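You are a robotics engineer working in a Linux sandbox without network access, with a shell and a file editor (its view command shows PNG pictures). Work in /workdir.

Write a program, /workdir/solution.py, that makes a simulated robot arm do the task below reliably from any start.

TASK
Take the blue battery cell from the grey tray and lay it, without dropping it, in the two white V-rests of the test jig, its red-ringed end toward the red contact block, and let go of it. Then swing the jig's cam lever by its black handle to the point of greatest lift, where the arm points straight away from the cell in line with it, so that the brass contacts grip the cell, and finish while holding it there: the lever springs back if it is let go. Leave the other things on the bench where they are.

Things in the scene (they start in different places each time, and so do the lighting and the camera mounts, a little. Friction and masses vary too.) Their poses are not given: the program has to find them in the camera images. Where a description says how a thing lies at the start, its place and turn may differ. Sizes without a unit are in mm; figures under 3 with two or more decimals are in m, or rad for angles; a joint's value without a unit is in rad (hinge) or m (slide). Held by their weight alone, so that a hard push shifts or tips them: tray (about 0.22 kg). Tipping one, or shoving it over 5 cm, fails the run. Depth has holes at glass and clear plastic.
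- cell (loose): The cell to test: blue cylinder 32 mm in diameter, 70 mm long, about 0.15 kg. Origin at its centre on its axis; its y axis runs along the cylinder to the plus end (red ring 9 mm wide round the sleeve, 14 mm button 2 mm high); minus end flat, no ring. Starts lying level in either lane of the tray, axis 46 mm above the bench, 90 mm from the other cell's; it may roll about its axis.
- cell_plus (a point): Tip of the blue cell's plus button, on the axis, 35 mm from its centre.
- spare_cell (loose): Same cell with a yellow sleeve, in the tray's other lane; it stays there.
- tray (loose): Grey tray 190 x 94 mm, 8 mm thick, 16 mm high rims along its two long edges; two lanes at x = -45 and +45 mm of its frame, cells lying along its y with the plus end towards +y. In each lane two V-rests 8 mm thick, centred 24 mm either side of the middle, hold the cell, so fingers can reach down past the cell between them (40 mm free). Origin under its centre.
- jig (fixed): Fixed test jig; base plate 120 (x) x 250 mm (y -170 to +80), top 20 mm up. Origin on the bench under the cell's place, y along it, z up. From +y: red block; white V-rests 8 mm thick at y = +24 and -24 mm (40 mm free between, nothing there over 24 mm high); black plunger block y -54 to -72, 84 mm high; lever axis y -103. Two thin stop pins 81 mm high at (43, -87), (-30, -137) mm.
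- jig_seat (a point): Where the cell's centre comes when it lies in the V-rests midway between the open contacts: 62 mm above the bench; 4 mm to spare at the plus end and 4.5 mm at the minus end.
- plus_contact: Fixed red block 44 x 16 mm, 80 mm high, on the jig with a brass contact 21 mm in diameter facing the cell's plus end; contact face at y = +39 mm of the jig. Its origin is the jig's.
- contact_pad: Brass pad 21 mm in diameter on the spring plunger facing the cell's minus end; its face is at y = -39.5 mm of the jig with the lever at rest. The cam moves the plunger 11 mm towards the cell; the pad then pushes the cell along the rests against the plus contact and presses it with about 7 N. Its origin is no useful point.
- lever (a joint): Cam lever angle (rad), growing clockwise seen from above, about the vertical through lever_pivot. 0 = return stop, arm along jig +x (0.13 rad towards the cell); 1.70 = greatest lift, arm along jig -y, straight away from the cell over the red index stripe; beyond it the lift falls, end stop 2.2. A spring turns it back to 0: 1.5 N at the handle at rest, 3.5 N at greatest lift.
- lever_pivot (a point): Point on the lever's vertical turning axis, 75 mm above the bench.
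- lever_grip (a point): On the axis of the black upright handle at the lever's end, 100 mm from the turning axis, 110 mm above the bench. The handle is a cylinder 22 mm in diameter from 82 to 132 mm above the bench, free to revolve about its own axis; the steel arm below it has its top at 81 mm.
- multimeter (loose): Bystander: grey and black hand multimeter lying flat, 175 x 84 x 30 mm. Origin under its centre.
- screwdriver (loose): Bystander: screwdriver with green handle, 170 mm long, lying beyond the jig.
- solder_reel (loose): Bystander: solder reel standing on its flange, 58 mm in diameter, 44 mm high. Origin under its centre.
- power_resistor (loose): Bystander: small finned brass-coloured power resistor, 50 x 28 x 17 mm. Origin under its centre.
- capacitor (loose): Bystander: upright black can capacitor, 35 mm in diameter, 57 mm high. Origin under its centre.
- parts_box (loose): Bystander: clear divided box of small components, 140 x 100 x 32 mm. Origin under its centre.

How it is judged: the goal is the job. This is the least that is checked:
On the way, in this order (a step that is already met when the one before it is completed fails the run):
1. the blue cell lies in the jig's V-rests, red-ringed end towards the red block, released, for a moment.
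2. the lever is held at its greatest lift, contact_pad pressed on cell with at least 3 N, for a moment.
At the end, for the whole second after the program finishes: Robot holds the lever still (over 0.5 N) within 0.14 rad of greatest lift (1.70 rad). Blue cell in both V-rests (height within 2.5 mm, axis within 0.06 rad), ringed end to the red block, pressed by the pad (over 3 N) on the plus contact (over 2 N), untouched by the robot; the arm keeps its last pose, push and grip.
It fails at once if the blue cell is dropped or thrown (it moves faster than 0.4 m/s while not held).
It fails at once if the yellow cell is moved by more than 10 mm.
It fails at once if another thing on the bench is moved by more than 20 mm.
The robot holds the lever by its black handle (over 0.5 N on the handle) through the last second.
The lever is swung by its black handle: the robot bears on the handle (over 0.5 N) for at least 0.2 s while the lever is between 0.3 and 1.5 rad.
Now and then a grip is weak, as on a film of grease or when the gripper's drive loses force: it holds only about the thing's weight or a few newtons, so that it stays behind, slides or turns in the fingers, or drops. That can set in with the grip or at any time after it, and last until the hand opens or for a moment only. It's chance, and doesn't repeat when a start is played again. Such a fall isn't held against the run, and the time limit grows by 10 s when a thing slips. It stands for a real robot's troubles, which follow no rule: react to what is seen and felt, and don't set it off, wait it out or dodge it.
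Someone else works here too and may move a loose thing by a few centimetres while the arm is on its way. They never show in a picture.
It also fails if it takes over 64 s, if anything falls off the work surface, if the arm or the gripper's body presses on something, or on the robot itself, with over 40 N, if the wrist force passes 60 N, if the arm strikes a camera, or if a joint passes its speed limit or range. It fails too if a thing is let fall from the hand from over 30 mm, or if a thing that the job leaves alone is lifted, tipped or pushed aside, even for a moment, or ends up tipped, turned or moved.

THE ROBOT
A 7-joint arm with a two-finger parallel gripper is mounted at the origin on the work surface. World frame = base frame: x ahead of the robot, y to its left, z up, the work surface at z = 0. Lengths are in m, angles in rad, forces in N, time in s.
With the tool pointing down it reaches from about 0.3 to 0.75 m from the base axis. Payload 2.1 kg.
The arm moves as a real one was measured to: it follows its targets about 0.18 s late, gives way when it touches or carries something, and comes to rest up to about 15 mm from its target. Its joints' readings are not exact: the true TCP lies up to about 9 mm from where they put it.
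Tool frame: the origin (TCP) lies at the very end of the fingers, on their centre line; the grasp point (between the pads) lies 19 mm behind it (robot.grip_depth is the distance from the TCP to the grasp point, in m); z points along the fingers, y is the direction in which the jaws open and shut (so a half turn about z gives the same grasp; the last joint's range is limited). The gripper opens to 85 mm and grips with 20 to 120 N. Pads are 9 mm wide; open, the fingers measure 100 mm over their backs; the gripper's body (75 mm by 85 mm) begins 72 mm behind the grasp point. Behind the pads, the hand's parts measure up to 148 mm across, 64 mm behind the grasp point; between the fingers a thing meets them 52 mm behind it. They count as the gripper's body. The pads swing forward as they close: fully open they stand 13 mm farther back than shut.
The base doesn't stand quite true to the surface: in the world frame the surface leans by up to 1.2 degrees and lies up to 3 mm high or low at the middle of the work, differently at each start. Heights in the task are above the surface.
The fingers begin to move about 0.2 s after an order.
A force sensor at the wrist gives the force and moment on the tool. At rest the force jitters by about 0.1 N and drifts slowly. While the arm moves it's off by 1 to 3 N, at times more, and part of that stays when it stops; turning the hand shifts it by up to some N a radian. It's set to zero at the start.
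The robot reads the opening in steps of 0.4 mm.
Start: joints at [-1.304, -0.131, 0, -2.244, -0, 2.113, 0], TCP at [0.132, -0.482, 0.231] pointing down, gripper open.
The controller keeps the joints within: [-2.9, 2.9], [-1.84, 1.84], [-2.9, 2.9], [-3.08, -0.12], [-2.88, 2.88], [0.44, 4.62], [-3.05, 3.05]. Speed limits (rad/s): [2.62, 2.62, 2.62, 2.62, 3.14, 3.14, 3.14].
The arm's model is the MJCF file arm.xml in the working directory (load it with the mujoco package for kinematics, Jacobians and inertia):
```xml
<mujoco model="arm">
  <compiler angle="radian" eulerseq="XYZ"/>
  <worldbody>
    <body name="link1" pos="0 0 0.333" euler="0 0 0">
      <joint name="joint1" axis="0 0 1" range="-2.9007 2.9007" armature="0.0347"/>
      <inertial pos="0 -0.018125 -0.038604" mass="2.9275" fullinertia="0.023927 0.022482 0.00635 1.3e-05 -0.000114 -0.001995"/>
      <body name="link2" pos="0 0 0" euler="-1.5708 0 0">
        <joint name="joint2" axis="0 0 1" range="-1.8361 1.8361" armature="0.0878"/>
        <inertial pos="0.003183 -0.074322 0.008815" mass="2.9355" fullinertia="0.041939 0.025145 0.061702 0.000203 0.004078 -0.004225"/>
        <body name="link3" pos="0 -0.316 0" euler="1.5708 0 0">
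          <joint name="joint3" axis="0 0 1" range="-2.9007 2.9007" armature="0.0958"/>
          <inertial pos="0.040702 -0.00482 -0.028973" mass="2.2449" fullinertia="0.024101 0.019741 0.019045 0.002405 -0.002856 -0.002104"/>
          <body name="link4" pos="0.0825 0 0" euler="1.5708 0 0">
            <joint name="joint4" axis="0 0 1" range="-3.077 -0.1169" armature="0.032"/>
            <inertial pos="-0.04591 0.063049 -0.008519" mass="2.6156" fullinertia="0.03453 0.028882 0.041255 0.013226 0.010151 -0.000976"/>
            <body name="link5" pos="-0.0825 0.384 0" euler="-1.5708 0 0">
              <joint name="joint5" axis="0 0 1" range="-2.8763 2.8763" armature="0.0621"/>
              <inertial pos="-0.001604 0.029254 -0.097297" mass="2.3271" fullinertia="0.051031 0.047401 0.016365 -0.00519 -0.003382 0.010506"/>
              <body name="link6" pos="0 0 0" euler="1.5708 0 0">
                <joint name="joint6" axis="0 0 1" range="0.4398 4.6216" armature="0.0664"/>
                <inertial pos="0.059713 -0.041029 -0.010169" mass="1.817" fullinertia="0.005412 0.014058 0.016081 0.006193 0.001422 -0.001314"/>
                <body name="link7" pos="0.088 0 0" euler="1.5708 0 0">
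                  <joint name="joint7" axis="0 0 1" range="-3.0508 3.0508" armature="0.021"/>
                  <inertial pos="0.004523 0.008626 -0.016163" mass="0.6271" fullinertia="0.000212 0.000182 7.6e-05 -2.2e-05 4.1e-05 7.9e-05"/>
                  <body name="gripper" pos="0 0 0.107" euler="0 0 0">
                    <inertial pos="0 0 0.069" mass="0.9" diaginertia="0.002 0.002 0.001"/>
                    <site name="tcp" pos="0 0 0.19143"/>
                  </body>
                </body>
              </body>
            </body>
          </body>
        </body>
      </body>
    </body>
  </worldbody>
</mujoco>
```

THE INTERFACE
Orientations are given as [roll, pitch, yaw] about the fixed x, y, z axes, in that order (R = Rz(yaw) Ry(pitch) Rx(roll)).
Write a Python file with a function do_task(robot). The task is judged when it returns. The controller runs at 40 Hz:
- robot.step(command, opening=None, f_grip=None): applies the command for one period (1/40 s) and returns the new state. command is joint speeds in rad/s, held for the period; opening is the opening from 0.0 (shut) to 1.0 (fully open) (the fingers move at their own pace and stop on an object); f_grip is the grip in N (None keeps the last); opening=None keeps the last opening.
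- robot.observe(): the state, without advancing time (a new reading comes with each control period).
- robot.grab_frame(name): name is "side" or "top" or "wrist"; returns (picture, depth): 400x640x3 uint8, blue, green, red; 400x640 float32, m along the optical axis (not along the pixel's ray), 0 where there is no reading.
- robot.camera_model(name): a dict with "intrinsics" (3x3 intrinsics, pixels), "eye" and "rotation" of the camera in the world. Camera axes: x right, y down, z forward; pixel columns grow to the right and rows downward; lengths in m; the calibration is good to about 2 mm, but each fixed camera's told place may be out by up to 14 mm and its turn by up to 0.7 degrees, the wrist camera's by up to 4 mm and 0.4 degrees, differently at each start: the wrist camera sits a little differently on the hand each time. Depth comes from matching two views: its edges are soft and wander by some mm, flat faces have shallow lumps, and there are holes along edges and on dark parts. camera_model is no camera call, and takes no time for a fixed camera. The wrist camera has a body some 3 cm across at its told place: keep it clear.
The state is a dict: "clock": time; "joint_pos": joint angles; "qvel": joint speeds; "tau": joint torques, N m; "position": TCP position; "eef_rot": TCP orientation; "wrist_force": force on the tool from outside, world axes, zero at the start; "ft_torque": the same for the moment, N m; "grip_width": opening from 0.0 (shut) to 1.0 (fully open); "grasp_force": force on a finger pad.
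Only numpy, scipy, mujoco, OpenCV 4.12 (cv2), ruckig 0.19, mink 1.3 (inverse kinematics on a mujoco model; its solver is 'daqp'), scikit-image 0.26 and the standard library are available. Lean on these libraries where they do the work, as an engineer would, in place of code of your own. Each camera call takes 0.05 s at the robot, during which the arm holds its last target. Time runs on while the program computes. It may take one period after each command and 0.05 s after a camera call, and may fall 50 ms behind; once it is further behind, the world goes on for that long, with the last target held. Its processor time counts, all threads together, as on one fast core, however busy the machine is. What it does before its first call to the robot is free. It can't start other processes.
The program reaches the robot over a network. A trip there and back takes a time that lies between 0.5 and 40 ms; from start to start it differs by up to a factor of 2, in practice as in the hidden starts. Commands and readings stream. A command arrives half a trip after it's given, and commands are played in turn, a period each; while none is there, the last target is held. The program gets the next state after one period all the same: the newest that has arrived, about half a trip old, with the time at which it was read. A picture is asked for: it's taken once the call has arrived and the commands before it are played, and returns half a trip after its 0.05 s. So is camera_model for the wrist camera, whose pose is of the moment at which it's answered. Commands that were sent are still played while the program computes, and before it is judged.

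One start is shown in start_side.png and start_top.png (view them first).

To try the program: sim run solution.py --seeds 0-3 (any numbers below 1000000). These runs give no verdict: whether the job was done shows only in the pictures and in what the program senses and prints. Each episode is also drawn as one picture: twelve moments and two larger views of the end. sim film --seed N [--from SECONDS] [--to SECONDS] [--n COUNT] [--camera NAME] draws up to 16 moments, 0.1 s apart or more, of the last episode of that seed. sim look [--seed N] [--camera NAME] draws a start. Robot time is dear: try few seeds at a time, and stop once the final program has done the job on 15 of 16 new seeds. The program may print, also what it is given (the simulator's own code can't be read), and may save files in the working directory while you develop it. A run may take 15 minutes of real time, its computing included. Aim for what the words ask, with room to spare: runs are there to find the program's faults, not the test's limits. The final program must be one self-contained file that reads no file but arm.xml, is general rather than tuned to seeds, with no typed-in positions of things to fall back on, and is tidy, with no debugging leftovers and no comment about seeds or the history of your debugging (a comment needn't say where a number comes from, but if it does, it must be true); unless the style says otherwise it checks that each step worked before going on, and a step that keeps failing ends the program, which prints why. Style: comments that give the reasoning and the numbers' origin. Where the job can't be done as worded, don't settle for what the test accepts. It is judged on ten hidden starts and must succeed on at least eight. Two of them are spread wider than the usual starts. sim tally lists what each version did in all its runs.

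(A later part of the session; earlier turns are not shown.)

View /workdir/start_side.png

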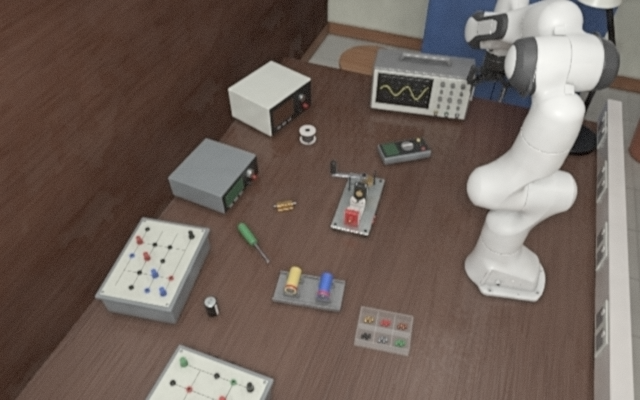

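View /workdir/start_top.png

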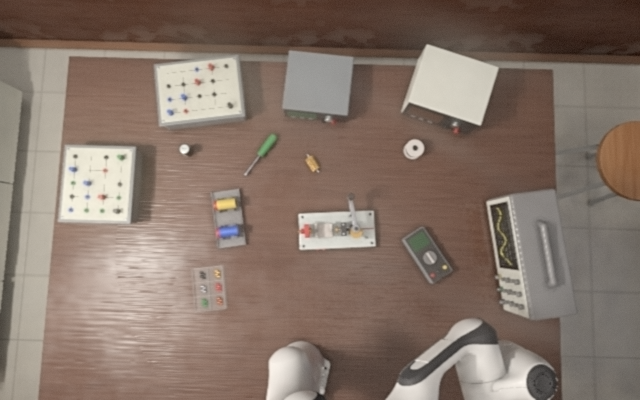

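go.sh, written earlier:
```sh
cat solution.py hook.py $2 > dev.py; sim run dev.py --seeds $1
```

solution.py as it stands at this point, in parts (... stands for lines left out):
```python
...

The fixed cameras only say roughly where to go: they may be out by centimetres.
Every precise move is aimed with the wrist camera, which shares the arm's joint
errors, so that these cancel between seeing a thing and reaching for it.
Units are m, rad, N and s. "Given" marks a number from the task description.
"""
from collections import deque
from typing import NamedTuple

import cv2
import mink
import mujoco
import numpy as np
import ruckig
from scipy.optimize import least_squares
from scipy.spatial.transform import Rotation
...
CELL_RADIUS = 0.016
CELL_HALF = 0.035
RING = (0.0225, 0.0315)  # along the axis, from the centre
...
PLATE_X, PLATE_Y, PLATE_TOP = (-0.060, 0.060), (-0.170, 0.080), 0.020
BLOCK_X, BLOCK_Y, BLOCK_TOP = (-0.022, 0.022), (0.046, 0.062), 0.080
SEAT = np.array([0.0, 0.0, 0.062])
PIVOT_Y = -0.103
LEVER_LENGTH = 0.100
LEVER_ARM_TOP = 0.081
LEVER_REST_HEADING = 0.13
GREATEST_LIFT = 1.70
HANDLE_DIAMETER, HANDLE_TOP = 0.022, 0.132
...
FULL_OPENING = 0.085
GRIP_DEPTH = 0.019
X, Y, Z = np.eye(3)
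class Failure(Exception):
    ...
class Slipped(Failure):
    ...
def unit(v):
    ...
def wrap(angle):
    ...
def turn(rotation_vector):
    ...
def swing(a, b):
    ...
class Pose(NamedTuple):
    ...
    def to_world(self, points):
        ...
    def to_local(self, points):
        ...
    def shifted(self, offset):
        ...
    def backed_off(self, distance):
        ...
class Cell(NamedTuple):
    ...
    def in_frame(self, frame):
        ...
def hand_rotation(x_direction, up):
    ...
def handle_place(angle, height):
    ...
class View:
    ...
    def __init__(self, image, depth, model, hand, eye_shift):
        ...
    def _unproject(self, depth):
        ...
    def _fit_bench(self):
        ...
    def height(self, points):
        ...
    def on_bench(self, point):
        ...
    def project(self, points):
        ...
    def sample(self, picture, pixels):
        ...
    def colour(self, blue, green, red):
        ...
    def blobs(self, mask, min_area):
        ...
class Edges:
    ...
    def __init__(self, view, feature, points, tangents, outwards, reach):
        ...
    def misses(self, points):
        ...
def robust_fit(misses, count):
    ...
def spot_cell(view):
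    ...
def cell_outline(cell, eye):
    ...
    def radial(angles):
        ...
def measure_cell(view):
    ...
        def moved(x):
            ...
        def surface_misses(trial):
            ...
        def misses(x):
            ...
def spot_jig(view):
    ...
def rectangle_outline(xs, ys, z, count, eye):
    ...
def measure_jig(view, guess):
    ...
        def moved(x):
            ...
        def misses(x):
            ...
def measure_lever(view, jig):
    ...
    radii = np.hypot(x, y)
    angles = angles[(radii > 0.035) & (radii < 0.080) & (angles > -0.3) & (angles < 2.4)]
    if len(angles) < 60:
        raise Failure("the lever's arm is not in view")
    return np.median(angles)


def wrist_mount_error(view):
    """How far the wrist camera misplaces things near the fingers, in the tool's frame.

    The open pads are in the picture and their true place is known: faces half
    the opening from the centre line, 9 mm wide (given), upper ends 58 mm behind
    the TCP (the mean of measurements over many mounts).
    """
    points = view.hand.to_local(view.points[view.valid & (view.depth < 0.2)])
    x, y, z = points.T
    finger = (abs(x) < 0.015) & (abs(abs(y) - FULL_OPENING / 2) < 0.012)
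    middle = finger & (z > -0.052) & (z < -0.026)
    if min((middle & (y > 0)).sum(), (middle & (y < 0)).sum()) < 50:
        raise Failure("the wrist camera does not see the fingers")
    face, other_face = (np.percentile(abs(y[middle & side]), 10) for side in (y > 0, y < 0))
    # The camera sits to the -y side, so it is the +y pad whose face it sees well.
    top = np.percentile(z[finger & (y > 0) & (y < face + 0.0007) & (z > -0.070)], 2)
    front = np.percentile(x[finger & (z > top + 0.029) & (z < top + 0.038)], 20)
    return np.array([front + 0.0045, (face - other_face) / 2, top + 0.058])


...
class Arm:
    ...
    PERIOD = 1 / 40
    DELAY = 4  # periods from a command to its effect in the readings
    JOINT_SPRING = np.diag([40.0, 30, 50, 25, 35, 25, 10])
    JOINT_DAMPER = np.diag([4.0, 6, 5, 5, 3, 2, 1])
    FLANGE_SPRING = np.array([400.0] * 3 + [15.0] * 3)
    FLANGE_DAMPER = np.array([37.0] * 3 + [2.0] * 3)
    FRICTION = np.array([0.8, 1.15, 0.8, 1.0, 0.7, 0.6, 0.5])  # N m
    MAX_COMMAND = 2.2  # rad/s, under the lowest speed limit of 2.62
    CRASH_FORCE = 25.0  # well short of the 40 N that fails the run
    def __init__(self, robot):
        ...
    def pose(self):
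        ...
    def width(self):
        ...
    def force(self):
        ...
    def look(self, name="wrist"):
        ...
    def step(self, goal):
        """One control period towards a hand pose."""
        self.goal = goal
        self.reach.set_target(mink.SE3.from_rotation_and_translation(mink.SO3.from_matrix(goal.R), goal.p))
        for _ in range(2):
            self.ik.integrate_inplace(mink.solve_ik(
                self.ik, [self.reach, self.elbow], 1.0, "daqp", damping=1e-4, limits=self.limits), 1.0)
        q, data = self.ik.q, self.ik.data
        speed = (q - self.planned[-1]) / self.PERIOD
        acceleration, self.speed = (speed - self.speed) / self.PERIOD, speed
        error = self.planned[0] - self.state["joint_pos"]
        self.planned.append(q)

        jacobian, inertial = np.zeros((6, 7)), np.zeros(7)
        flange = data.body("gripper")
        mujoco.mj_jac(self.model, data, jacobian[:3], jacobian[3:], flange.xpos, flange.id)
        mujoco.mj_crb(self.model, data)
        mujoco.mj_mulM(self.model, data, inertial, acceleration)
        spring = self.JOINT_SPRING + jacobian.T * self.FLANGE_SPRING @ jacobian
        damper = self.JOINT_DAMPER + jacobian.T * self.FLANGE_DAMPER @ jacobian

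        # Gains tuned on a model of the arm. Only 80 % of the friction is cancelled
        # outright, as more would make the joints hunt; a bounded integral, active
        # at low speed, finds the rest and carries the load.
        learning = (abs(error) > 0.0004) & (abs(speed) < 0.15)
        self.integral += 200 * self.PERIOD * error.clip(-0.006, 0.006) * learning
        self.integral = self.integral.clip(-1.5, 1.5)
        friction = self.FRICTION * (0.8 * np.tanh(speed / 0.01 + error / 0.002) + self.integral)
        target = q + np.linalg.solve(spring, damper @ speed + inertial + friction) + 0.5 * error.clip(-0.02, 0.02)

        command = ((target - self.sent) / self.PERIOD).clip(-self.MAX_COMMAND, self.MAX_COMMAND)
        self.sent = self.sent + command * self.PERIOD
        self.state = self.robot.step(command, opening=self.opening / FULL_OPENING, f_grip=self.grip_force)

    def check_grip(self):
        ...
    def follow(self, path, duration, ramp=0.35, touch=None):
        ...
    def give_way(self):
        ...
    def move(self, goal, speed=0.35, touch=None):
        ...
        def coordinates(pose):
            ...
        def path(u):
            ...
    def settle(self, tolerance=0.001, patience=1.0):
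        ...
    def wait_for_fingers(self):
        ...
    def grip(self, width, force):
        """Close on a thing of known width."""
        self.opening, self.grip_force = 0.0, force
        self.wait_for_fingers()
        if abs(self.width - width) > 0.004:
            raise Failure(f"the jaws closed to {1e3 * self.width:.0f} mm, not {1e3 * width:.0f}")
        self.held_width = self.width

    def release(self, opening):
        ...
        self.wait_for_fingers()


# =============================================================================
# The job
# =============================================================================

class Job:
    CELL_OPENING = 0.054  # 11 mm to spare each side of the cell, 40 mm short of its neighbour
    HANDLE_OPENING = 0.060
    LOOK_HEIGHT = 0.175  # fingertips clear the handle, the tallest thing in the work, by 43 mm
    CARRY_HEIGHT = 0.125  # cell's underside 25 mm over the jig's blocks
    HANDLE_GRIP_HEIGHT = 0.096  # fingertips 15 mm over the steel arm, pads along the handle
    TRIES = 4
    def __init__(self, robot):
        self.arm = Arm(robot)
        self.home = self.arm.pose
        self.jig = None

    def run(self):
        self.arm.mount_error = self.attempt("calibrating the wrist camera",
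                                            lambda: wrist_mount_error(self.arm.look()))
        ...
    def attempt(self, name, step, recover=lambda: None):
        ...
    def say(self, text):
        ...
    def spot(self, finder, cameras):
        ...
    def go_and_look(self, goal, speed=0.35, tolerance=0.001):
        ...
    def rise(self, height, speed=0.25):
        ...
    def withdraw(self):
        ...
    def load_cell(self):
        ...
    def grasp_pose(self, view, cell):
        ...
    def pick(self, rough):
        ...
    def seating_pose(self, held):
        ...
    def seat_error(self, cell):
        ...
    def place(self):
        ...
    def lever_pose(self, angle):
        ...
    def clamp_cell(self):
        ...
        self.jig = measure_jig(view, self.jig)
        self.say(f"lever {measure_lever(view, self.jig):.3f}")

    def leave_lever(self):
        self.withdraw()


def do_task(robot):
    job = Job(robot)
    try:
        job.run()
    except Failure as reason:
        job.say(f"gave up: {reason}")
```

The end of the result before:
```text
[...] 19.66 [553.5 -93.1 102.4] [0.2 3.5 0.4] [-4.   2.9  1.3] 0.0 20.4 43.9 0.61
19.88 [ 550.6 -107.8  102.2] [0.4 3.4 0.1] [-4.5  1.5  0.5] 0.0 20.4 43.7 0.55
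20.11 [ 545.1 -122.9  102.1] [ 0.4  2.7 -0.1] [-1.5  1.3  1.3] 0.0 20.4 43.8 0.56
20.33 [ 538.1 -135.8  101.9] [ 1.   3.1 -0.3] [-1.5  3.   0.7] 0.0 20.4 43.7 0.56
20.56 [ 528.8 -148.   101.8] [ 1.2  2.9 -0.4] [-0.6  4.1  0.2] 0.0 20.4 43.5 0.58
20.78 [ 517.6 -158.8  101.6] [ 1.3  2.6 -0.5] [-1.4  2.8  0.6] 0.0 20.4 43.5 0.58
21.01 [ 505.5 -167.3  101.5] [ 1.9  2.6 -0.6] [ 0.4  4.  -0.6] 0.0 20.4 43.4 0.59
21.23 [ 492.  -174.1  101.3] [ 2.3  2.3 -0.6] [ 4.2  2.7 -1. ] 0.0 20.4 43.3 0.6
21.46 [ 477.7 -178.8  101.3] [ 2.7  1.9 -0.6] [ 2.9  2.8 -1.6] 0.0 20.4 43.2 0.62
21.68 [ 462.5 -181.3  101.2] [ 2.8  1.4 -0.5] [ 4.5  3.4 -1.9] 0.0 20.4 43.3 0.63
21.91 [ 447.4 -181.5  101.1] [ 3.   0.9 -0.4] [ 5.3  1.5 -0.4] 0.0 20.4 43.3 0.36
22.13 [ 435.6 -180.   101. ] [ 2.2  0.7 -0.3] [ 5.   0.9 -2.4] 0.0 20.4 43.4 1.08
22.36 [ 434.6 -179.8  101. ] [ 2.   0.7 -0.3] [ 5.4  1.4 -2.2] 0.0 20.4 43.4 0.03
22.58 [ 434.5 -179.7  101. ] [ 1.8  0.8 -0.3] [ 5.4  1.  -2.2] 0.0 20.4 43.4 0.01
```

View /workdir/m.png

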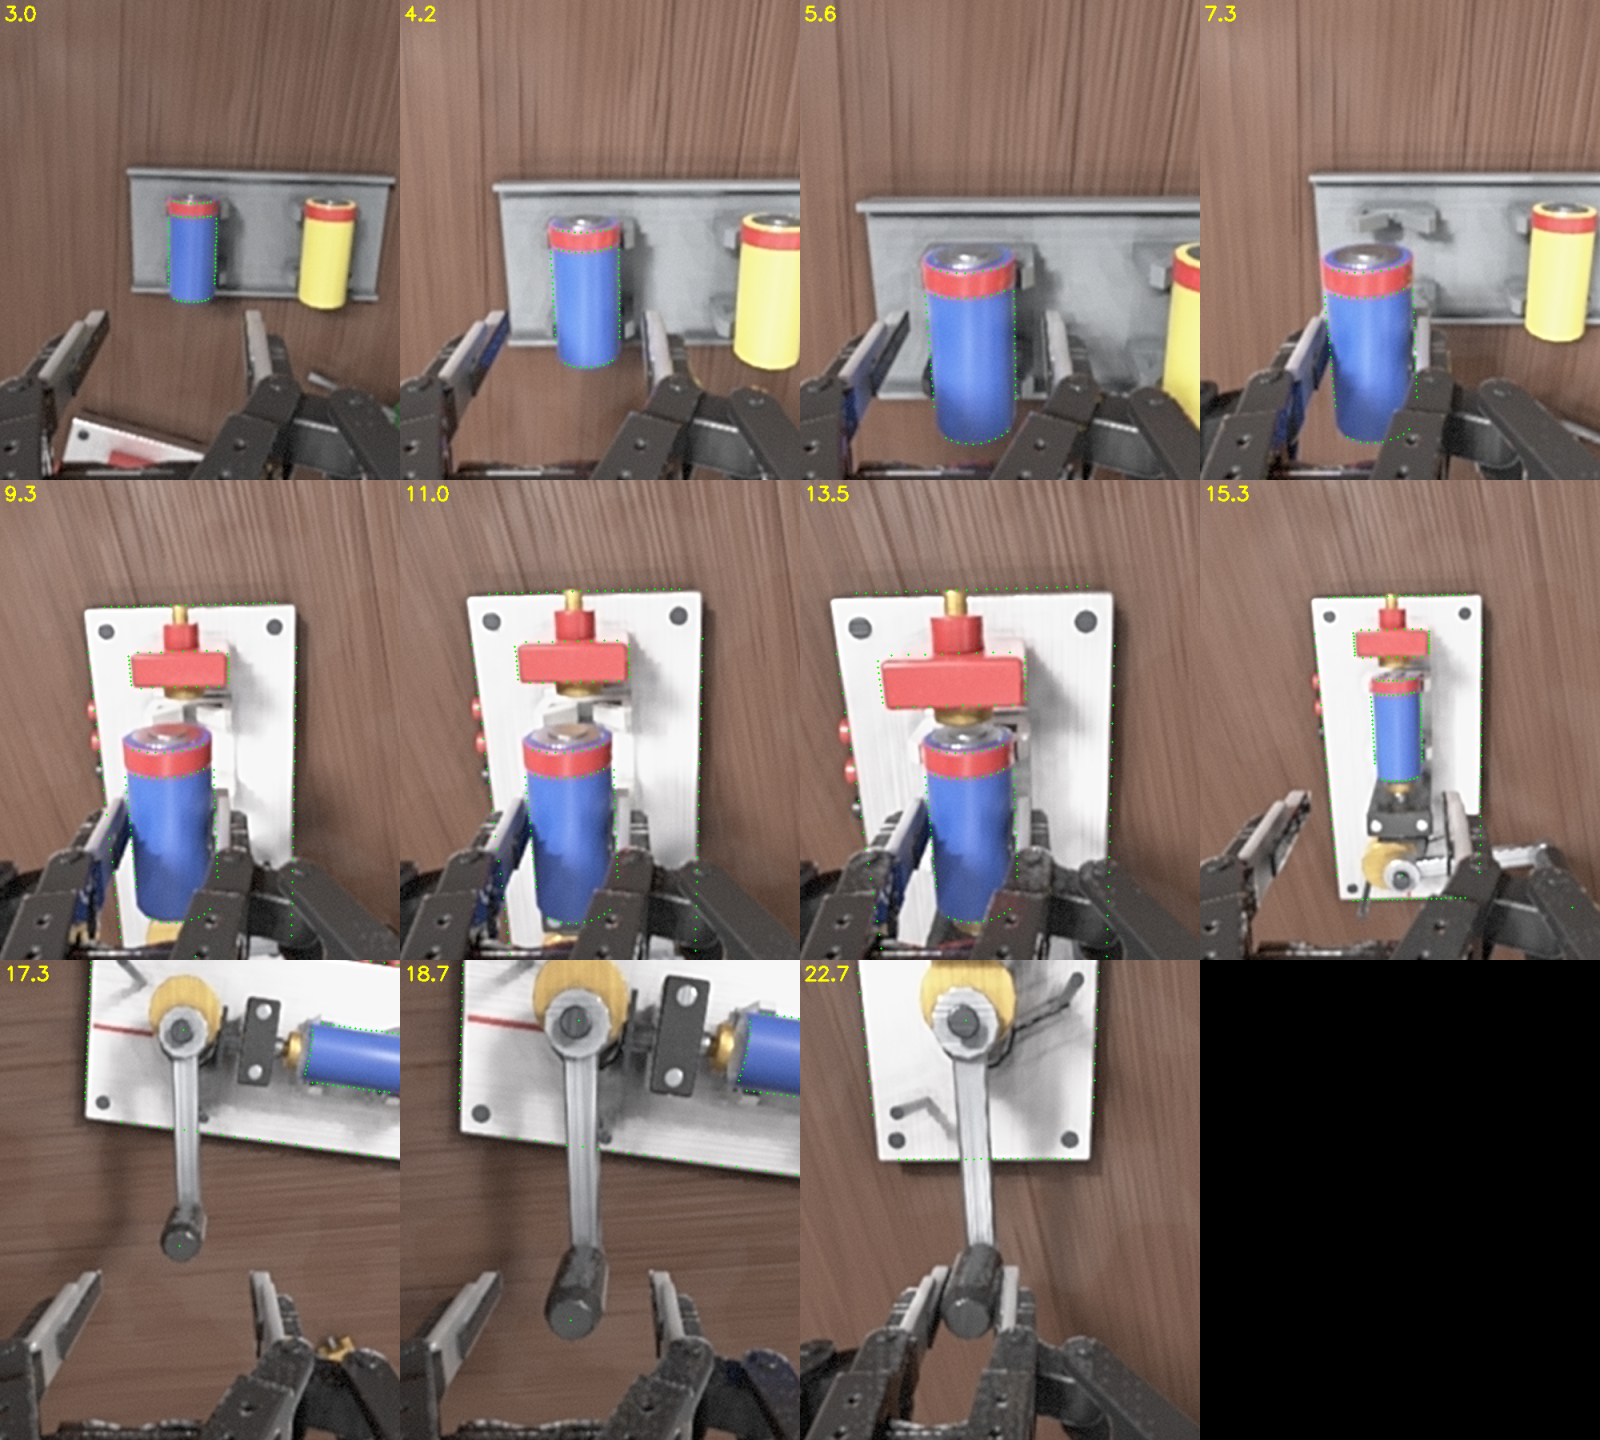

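```bash
cd /workdir; python - <<'E'
s=open('solution.py').read()
s=s.replace("self.integral.clip(-1.5, 1.5)","self.integral.clip(-2.5, 2.5)")
s=s.replace('''        if abs(self.width - width) > 0.004:
''','''        # The fingers flex, so the opening reads 2 or 3 mm under the thing's width.
        if abs(self.width - (width - 0.002)) > 0.004:
''')
s=s.replace('''def wrist_mount_error(view):''','''def surroundings(view, cell):
    """Points near the cell that belong neither to it nor to the hand."""
    offset = view.points - cell.centre
    along = offset @ cell.axis
    square = (offset * offset).sum(-1)
    own = (abs(along) < CELL_HALF + 0.003) & (square - along ** 2 < (CELL_RADIUS + 0.003) ** 2)
    x, y, z = np.moveaxis(view.hand.to_local(view.points), -1, 0)
    hand = (z < 0.003) & (abs(x) < 0.045) & (abs(y) < 0.085)
    # Soft depth edges leave a veil of false points behind both: cut a margin too.
    hidden = cv2.dilate((view.valid & (own | hand)).astype(np.uint8), np.ones((7, 7)))
    return view.points[view.valid & (hidden == 0) & (square < 0.16 ** 2)]


def hand_fits(pose, opening, obstacles):
    """Whether the open hand can come down along its fingers to a pose."""
    x, y, z = pose.to_local(obstacles).T
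    # Half sizes in x and y and the lowest z of fingertips, fingers, links and body:
    # the given or measured sizes plus 2 mm.
    tiers = [(0.0065, opening / 2 + 0.008, 0.0), (0.011, opening / 2 + 0.014, -0.020),
             (0.022, opening / 2 + 0.036, -0.055), (0.040, 0.076, -0.080)]
    struck = np.any([(abs(x) < dx) & (abs(y) < dy) & (z < dz) for dx, dy, dz in tiers], axis=0)
    return struck.sum() < 6  # a few points are stray readings


def wrist_mount_error(view):''')
a=s.index("class Job:");b=s.index("def do_task")
s=s[:a]+'''class Grasp(NamedTuple):
    """A way to take the cell; the defaults are the best one."""
    opening: float = 0.054  # 11 mm to spare each side, 40 mm short of the other cell
    depth: float = GRIP_DEPTH  # of the fingertips below the cell's axis
    shift: float = 0.0  # along the axis; the rests leave room for 10 mm
    lean: float = 0.0  # of the hand, about the axis

    def cost(self):
        return (abs(self.lean) / 0.25 + abs(self.shift) / 0.010
                + (GRIP_DEPTH - self.depth) / 0.009 + (0.054 - self.opening) / 0.020)

    def pose(self, cell, up):
        """The camera goes on the ring's side, where it will see the held cell's ring."""
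        level = hand_rotation(-cell.axis, up)
        # The hand takes half of a tilted cell's slope now, and the rest at the jig.
        R = turn(self.lean * cell.axis) @ turn(swing(level[:, 0], -cell.axis) / 2) @ level
        return Pose(cell.centre + self.shift * cell.axis + self.depth * R[:, 2], R)


GRASPS = sorted(map(Grasp._make, product((0.054, 0.042), (GRIP_DEPTH, 0.013, 0.008),
                                         (0, 0.009, -0.009), (0, 0.25, -0.25, 0.5, -0.5))),
                key=Grasp.cost)


class Job:
    CELL_GRIP = 50.0  # over 30 times the cell's weight
    HANDLE_GRIP = 40.0  # over 10 times the lever's spring
    HANDLE_OPENING = 0.060
    LOOK_HEIGHT = 0.175  # fingertips 43 mm over the handle, the tallest thing in the work
    CARRY_HEIGHT = 0.125  # the cell's underside 25 mm over the jig's blocks
    HANDLE_GRIP_HEIGHT = 0.096  # fingertips 15 mm over the steel arm, pads along the handle
    TRIES = 4

    def __init__(self, robot):
        self.arm = Arm(robot)
        self.home = self.arm.pose
        self.jig = None

    def run(self):
        self.arm.mount_error = self.attempt("calibrating the wrist camera",
                                            lambda: wrist_mount_error(self.arm.look()))
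        self.jig = self.attempt("finding the jig", lambda: self.spot(spot_jig, ("top", "side")))
        self.attempt("loading the cell", self.load_cell, self.back_away)
        self.attempt("swinging the lever", self.clamp_cell, self.leave_lever)

    def attempt(self, name, step, recover=lambda: None):
        for _ in range(self.TRIES):
            try:
                return step()
            except Failure as reason:
                self.say(f"{name}: {reason}")
            recover()
        raise Failure(f"{name} failed {self.TRIES} times")

    def say(self, text):
        print(f"{self.arm.state['clock']:5.1f} s  {text}")

    def spot(self, finder, cameras):
        """The finder's result from the first camera in which it succeeds."""
        for name in cameras[:-1]:
            with suppress(Failure):
                return finder(self.arm.look(name))
        return finder(self.arm.look(cameras[-1]))

    def go_and_look(self, goal, speed=0.35, tolerance=0.0015):
        self.arm.move(goal, speed)
        self.arm.settle(tolerance)
        return self.arm.look()

    def rise(self, z, speed=0.25):
        """Draw the hand back along the fingers until it is at least that high."""
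        goal = self.arm.goal
        if goal.p[2] < z - 0.002:
            self.arm.move(goal.backed_off((z - goal.p[2]) / -goal.R[2, 2]), speed)

    def back_away(self):
        """After a failed try: get clear, keeping hold of the cell if it is still there."""
        with suppress(Slipped):
            self.arm.settle(0.005, 0.3)
            if self.arm.held_width is not None:
                return
        self.arm.release(self.grasp.opening)
        self.rise(self.LOOK_HEIGHT)
        self.arm.settle(0.005)

    # --- The cell ---

    def load_cell(self):
        if self.arm.held_width is None:
            view = self.look_at_cell()
            if self.is_seated(view):  # it slipped out right over the rests
                return
            self.pick(view)
        self.place()

    def look_at_cell(self):
        """A wrist picture from above the cell, wherever it lies."""
        try:
            rough = self.spot(spot_cell, ("top", "side", "wrist"))
        except Failure:  # the arm may be hiding it
            self.go_and_look(self.home, 0.5, 0.01)
            rough = self.spot(spot_cell, ("top", "side"))
        self.arm.opening = Grasp().opening
        return self.go_and_look(Pose(np.array([*rough.centre[:2], self.LOOK_HEIGHT]),
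                                     hand_rotation(-rough.axis, Z)), 0.5, 0.005)

    def pick(self, view):
        arm = self.arm
        cell = measure_cell(view)
        # Look again with the fingertips just above it: the closer view is the truer
        # one, and someone may have moved it while the hand was on its way.
        for _ in range(self.TRIES):
            obstacles = surroundings(view, cell)
            grasp = next((g for g in GRASPS if hand_fits(g.pose(cell, view.up), g.opening, obstacles)), None)
            if grasp is None:
                raise Failure("there is no room for the fingers beside the cell")
            self.grasp, arm.opening = grasp, grasp.opening
            self.say(f"{grasp} {cell} {view.height(cell.centre):.3f}")
            above = grasp.pose(cell, view.up).backed_off(0.050)
            view = self.go_and_look(above, 0.2, 0.002)
            aimed, cell = cell, measure_cell(view)
            if np.linalg.norm(cell.centre - aimed.centre) < 0.005:
                break
        else:
            raise Failure("the cell does not stay put")

        if arm.move(grasp.pose(cell, view.up), 0.07, touch=6.0):
            raise Failure("the fingers touched something on the way down")
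        arm.settle()
        view = arm.look()
        goal = grasp.pose(measure_cell(view), view.up)
        miss = view.hand.to_local(goal.p)
        if np.linalg.norm(miss) > 0.008:
            raise Failure("the cell is not between the fingers")
        if abs(miss[1]) > 0.001:  # off centre, the first finger to touch would drag the tray
            arm.move(goal, 0.05)
            arm.settle()
        arm.grip(2 * CELL_RADIUS, self.CELL_GRIP)
        self.bench_z = view.on_bench(goal.p)[2]

    def seating_pose(self, view):
        """The hand pose that puts the cell in the seat, as it now sits in the fingers."""
        held = measure_cell(view).in_frame(view.hand)
        self.say(f"held {held}")
        if np.linalg.norm(held.centre) > 0.050:
            raise Failure("the cell is not in the hand")
        upright = hand_rotation(-self.jig.R[:, 1], self.jig.R[:, 2])
        R = upright @ turn(swing(held.axis, -X))
        return Pose(self.jig.to_world(SEAT) - R @ held.centre, R)

    def seat_error(self, view):
        """The cell's offset from the seat, in the jig's frame, and its axis's angle to it."""
        self.jig = measure_jig(view, self.jig)
        cell = measure_cell(view).in_frame(self.jig)
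        self.say(f"seat {(cell.centre - SEAT) * 1e3} {np.linalg.norm(swing(cell.axis, Y)):.3f}")
        return cell.centre - SEAT, np.linalg.norm(swing(cell.axis, Y))

    def is_seated(self, view):
        """Resting on a contact or a rest's edge would tilt or lift it far more than this."""
        if np.linalg.norm(self.jig.to_local(measure_cell(view).centre)[:2]) > 0.050:
            return False
        offset, tilt = self.seat_error(view)
        return bool(np.all(abs(offset) < [0.003, 0.006, 0.003]) and tilt < 0.06)

    def place(self):
        arm = self.arm
        carry = self.bench_z + self.CARRY_HEIGHT - self.grasp.depth
        start = arm.goal.p
        way = np.linspace(start, self.jig.p, 30) - self.jig.to_world(handle_place(0, 0))
        if np.hypot(way[:, 0], way[:, 1]).min() < 0.085:
            carry += HANDLE_TOP - BLOCK_TOP
        self.rise(carry, 0.15)
        arm.settle(0.005)
        seat = self.seating_pose(arm.look())
        view = self.go_and_look(Pose(np.array([*seat.p[:2], carry]), seat.R), 0.25, 0.003)
        self.jig = measure_jig(view, spot_jig(view))
        up = self.jig.R[:, 2]

        # Line up 42 mm above the seat, where the cell still clears the blocks. The
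        # gaps to the contacts are 4 mm (given): accept half of that.
        for _ in range(self.TRIES):
            view = self.go_and_look(self.seating_pose(view).shifted(0.042 * up), 0.12)
            offset, tilt = self.seat_error(view)
            if np.hypot(*offset[:2]) < 0.002 and tilt < 0.05:
                break
        else:
            raise Failure("the cell does not line up with the rests")

        # Quickly down to 8 mm, then slowly until the rests push back.
        seat = self.seating_pose(view)
        if not arm.move(seat.shifted(0.008 * up), 0.05, touch=5.0):
            arm.settle(patience=0.4)
            arm.move(seat.shifted(-0.003 * up), 0.015, touch=3.0)
        arm.settle(0.003, 0.3)
        if not self.is_seated(arm.look()):
            raise Failure("the cell did not go down into the rests")
        arm.release(Grasp().opening)
        self.rise(self.jig.p[2] + self.LOOK_HEIGHT)
        arm.settle(0.005)
        if not self.is_seated(arm.look()):
            raise Failure("the cell did not stay in the rests")

    # --- The lever ---

    def lever_pose(self, angle):
        """Jaws along the handle's path: the spring then bears on a pad, not on friction."""
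        point = handle_place(angle, self.HANDLE_GRIP_HEIGHT)
        outward = self.jig.R @ (point - [0, PIVOT_Y, point[2]])
        return Pose(self.jig.to_world(point), hand_rotation(outward, self.jig.R[:, 2]))

    def swing_lever(self, angle):
        start, hand = self.lever_angle, self.arm.goal
        # Any gap between the hand and the ideal arc is closed on the way.
        gap = hand.p - self.lever_pose(start).p

        def path(u):
            self.lever_angle = start + u * (angle - start)
            return self.lever_pose(self.lever_angle).shifted((1 - u) * gap)

        self.arm.follow(path, abs(angle - start) / 0.7)
        self.arm.settle(0.002)

    def clamp_cell(self):
        arm = self.arm
        arm.opening = self.HANDLE_OPENING
        view = self.go_and_look(self.lever_pose(0).backed_off(0.060), tolerance=0.002)
        self.jig = measure_jig(view, self.jig)
        self.lever_angle = measure_lever(view, self.jig)
        self.say(f"lever {self.lever_angle:.3f}")
        if arm.move(self.lever_pose(self.lever_angle), 0.08, touch=6.0):
            raise Failure("the fingers touched something on the way down")
        arm.settle()
        arm.grip(HANDLE_DIAMETER, self.HANDLE_GRIP)
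        self.swing_lever(GREATEST_LIFT)
        for _ in range(self.TRIES):
            view = arm.look()
            self.jig = measure_jig(view, self.jig)
            short = GREATEST_LIFT - measure_lever(view, self.jig)
            self.say(f"lever {GREATEST_LIFT - short:.3f}")
            if abs(short) < 0.035:  # a quarter of what is allowed
                return
            self.swing_lever(self.lever_angle + np.clip(short, -0.2, 0.2))
        raise Failure("the lever does not come to its greatest lift")

    def leave_lever(self):
        """Lead the lever back, if it is still held, so that it does not snap to its stop."""
        if self.arm.held_width is not None:
            with suppress(Failure):
                self.swing_lever(0.02)
        self.arm.release(self.HANDLE_OPENING)
        self.rise(self.jig.p[2] + self.LOOK_HEIGHT)


'''+s[b:]
s=s.replace("        self.jig = None\n","        self.jig = None\n        self.grasp = Grasp()\n        self.bench_z = 0.0  # under the cell, where it was last picked up\n        self.lever_angle = 0.0  # to which the hand has been sent\n")
s=s.replace("from typing import","from contextlib import suppress\nfrom itertools import product\nfrom typing import")
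open('solution.py','w').write(s)
E
bash go.sh 1-6
```

```text
seed 1: ran (13.81 s, 0.3 s of it while the program computed)
  peaks (forces smoothed over 0.04 s; joint_speed as a share of its limit): {'wrist_N': 3.02, 'joint_speed': 0.4}
  printed:
      3.0 s  Grasp(opening=0.054, depth=0.019, shift=0, lean=0) Cell(centre=array([0.496, 0.232, 0.049]), axis=array([-0.064,  0.998, -0.   ])) 0.046
      7.7 s  held Cell(centre=array([-0.002,  0.   , -0.02 ]), axis=array([-1.   ,  0.021,  0.005]))
      9.2 s  loading the cell: the jig is not in view
      9.6 s  held Cell(centre=array([-0.002,  0.   , -0.02 ]), axis=array([-1.   ,  0.018,  0.004]))
     10.2 s  loading the cell: the jig is not in view
     10.6 s  held Cell(centre=array([-0.002,  0.   , -0.02 ]), axis=array([-1.   ,  0.016,  0.001]))
     11.3 s  loading the cell: the jig is not in view
     11.6 s  held Cell(centre=array([-0.002,  0.   , -0.02 ]), axis=array([-1.   ,  0.017,  0.004]))
     12.3 s  loading the cell: the jig is not in view
     12.4 s  gave up: loading the cell failed 4 times
    key 79528 mount [1.963 3.207 0.241]
seed 2: ran (26.29 s, 0.36 s of it while the program computed)
  peaks (forces smoothed over 0.04 s; joint_speed as a share of its limit): {'wrist_N': 6.53, 'joint_speed': 0.49}
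  printed:
      2.9 s  Grasp(opening=0.054, depth=0.019, shift=0, lean=0) Cell(centre=array([0.545, 0.298, 0.053]), axis=array([0.502, 0.865, 0.02 ])) 0.046
      9.8 s  held Cell(centre=array([ 0.   , -0.   , -0.019]), axis=array([-1.   ,  0.022,  0.01 ]))
     12.6 s  held Cell(centre=array([-0.   , -0.   , -0.019]), axis=array([-1.   ,  0.018,  0.007]))
     13.6 s  seat [ 0.635  0.068 41.333] 0.009
     13.6 s  held Cell(centre=array([-0.   , -0.   , -0.019]), axis=array([-1.   ,  0.015,  0.006]))
     16.0 s  seat [ 0.455 -1.227  0.195] 0.003
     17.8 s  seat [-0.09  -0.118 -0.238] 0.006
     19.8 s  lever -0.006
     25.0 s  lever 1.666
    key 62783 mount [3.393 0.095 1.597]
seed 3: ran (24.76 s, 0.32 s of it while the program computed)
  peaks (forces smoothed over 0.04 s; joint_speed as a share of its limit): {'wrist_N': 6.67, 'joint_speed': 0.5}
  printed:
      2.9 s  Grasp(opening=0.054, depth=0.019, shift=0, lean=0) Cell(centre=array([0.624, 0.267, 0.05 ]), axis=array([0.219, 0.976, 0.006])) 0.045
      8.1 s  held Cell(centre=array([-0.001, -0.   , -0.02 ]), axis=array([-1.   ,  0.01 ,  0.008]))
     10.6 s  held Cell(centre=array([-0.001, -0.   , -0.02 ]), axis=array([-1.   ,  0.022,  0.011]))
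     11.4 s  seat [-0.537 -1.049 41.134] 0.009
     11.4 s  held Cell(centre=array([-0.001, -0.   , -0.02 ]), axis=array([-1.   ,  0.021,  0.003]))
     13.8 s  seat [ 0.442 -1.332  0.148] 0.003
     15.7 s  seat [-0.412  0.651 -0.523] 0.010
     17.6 s  lever -0.010
     23.4 s  lever 1.668
    key 37646 mount [-0.101  0.381 -1.603]
seed 4: ran (23.71 s, 0.6 s of it while the program computed)
  peaks (forces smoothed over 0.04 s; joint_speed as a share of its limit): {'wrist_N': 5.3, 'joint_speed': 0.5}
  printed:
      3.0 s  Grasp(opening=0.054, depth=0.019, shift=0, lean=0) Cell(centre=array([0.492, 0.287, 0.052]), axis=array([0.594, 0.804, 0.002])) 0.046
      7.6 s  held Cell(centre=array([-0.   ,  0.   , -0.019]), axis=array([-1.   ,  0.014,  0.004]))
      9.5 s  held Cell(centre=array([-0.   ,  0.   , -0.019]), axis=array([-1.   ,  0.013,  0.008]))
     10.5 s  seat [ 1.232  0.302 41.618] 0.007
     10.5 s  held Cell(centre=array([-0.   , -0.   , -0.019]), axis=array([-1.   ,  0.018,  0.01 ]))
     13.1 s  seat [ 0.581 -0.076 -0.262] 0.024
     15.0 s  seat [-0.123  0.457 -0.612] 0.020
     17.1 s  lever -0.002
     22.3 s  lever 1.666
    key 34531 mount [-0.541  0.233  3.243]
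seed 5: ran (32.51 s, 0.56 s of it while the program computed)
  peaks (forces smoothed over 0.04 s; joint_speed as a share of its limit): {'wrist_N': 6.34, 'joint_speed': 0.5}
  printed:
      3.1 s  Grasp(opening=0.054, depth=0.019, shift=0, lean=0) Cell(centre=array([0.394, 0.262, 0.051]), axis=array([0.233, 0.972, 0.018])) 0.045
      7.7 s  loading the cell: the grip is lost (opening 23 mm)
     10.8 s  Grasp(opening=0.054, depth=0.019, shift=0, lean=0) Cell(centre=array([0.394, 0.262, 0.051]), axis=array([0.236, 0.972, 0.019])) 0.045
     16.2 s  held Cell(centre=array([-0.   , -0.   , -0.019]), axis=array([-1.   ,  0.02 ,  0.005]))
     18.3 s  held Cell(centre=array([-0.   ,  0.   , -0.019]), axis=array([-1.   ,  0.023,  0.004]))
     19.5 s  seat [-0.271 -0.436 41.298] 0.006
     19.5 s  held Cell(centre=array([-0.   , -0.   , -0.019]), axis=array([-1.   ,  0.022, -0.001]))
     22.1 s  seat [ 0.152 -1.548  0.022] 0.008
     24.0 s  seat [-0.199 -0.174 -0.566] 0.010
     26.1 s  lever -0.002
     31.1 s  lever 1.687
    key 78026 mount [-2.648 -0.508  0.738]
seed 6: ran (24.2 s, 0.28 s of it while the program computed)
  peaks (forces smoothed over 0.04 s; joint_speed as a share of its limit): {'wrist_N': 5.44, 'joint_speed': 0.5}
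  printed:
      3.1 s  Grasp(opening=0.054, depth=0.019, shift=0, lean=0) Cell(centre=array([0.545, 0.369, 0.054]), axis=array([ 0.082,  0.997, -0.016])) 0.045
      7.6 s  held Cell(centre=array([-0.001,  0.   , -0.019]), axis=array([-1.   ,  0.013, -0.001]))
     10.4 s  held Cell(centre=array([-0.001,  0.   , -0.019]), axis=array([-1.   ,  0.02 ,  0.002]))
     11.5 s  seat [ 0.553 -1.258 42.423] 0.007
     11.5 s  held Cell(centre=array([-0.   , -0.   , -0.019]), axis=array([-1.   ,  0.02 ,  0.008]))
     14.1 s  seat [ 0.661 -0.537 -0.168] 0.003
     16.0 s  seat [ 0.094  0.273 -0.63 ] 0.002
     17.9 s  lever -0.004
     22.9 s  lever 1.669
    key 22104 mount [ 0.126 -0.837 -2.792]
seed 1 drawn, picture: /workdir/pics/film_9_1.png
seed 2 drawn, picture: /workdir/pics/film_9_2.png
seed 3 drawn, picture: /workdir/pics/film_9_3.png
seed 4 drawn, picture: /workdir/pics/film_9_4.png
seed 5 drawn, picture: /workdir/pics/film_9_5.png
seed 6 drawn, picture: /workdir/pics/film_9_6.png
6 run
```

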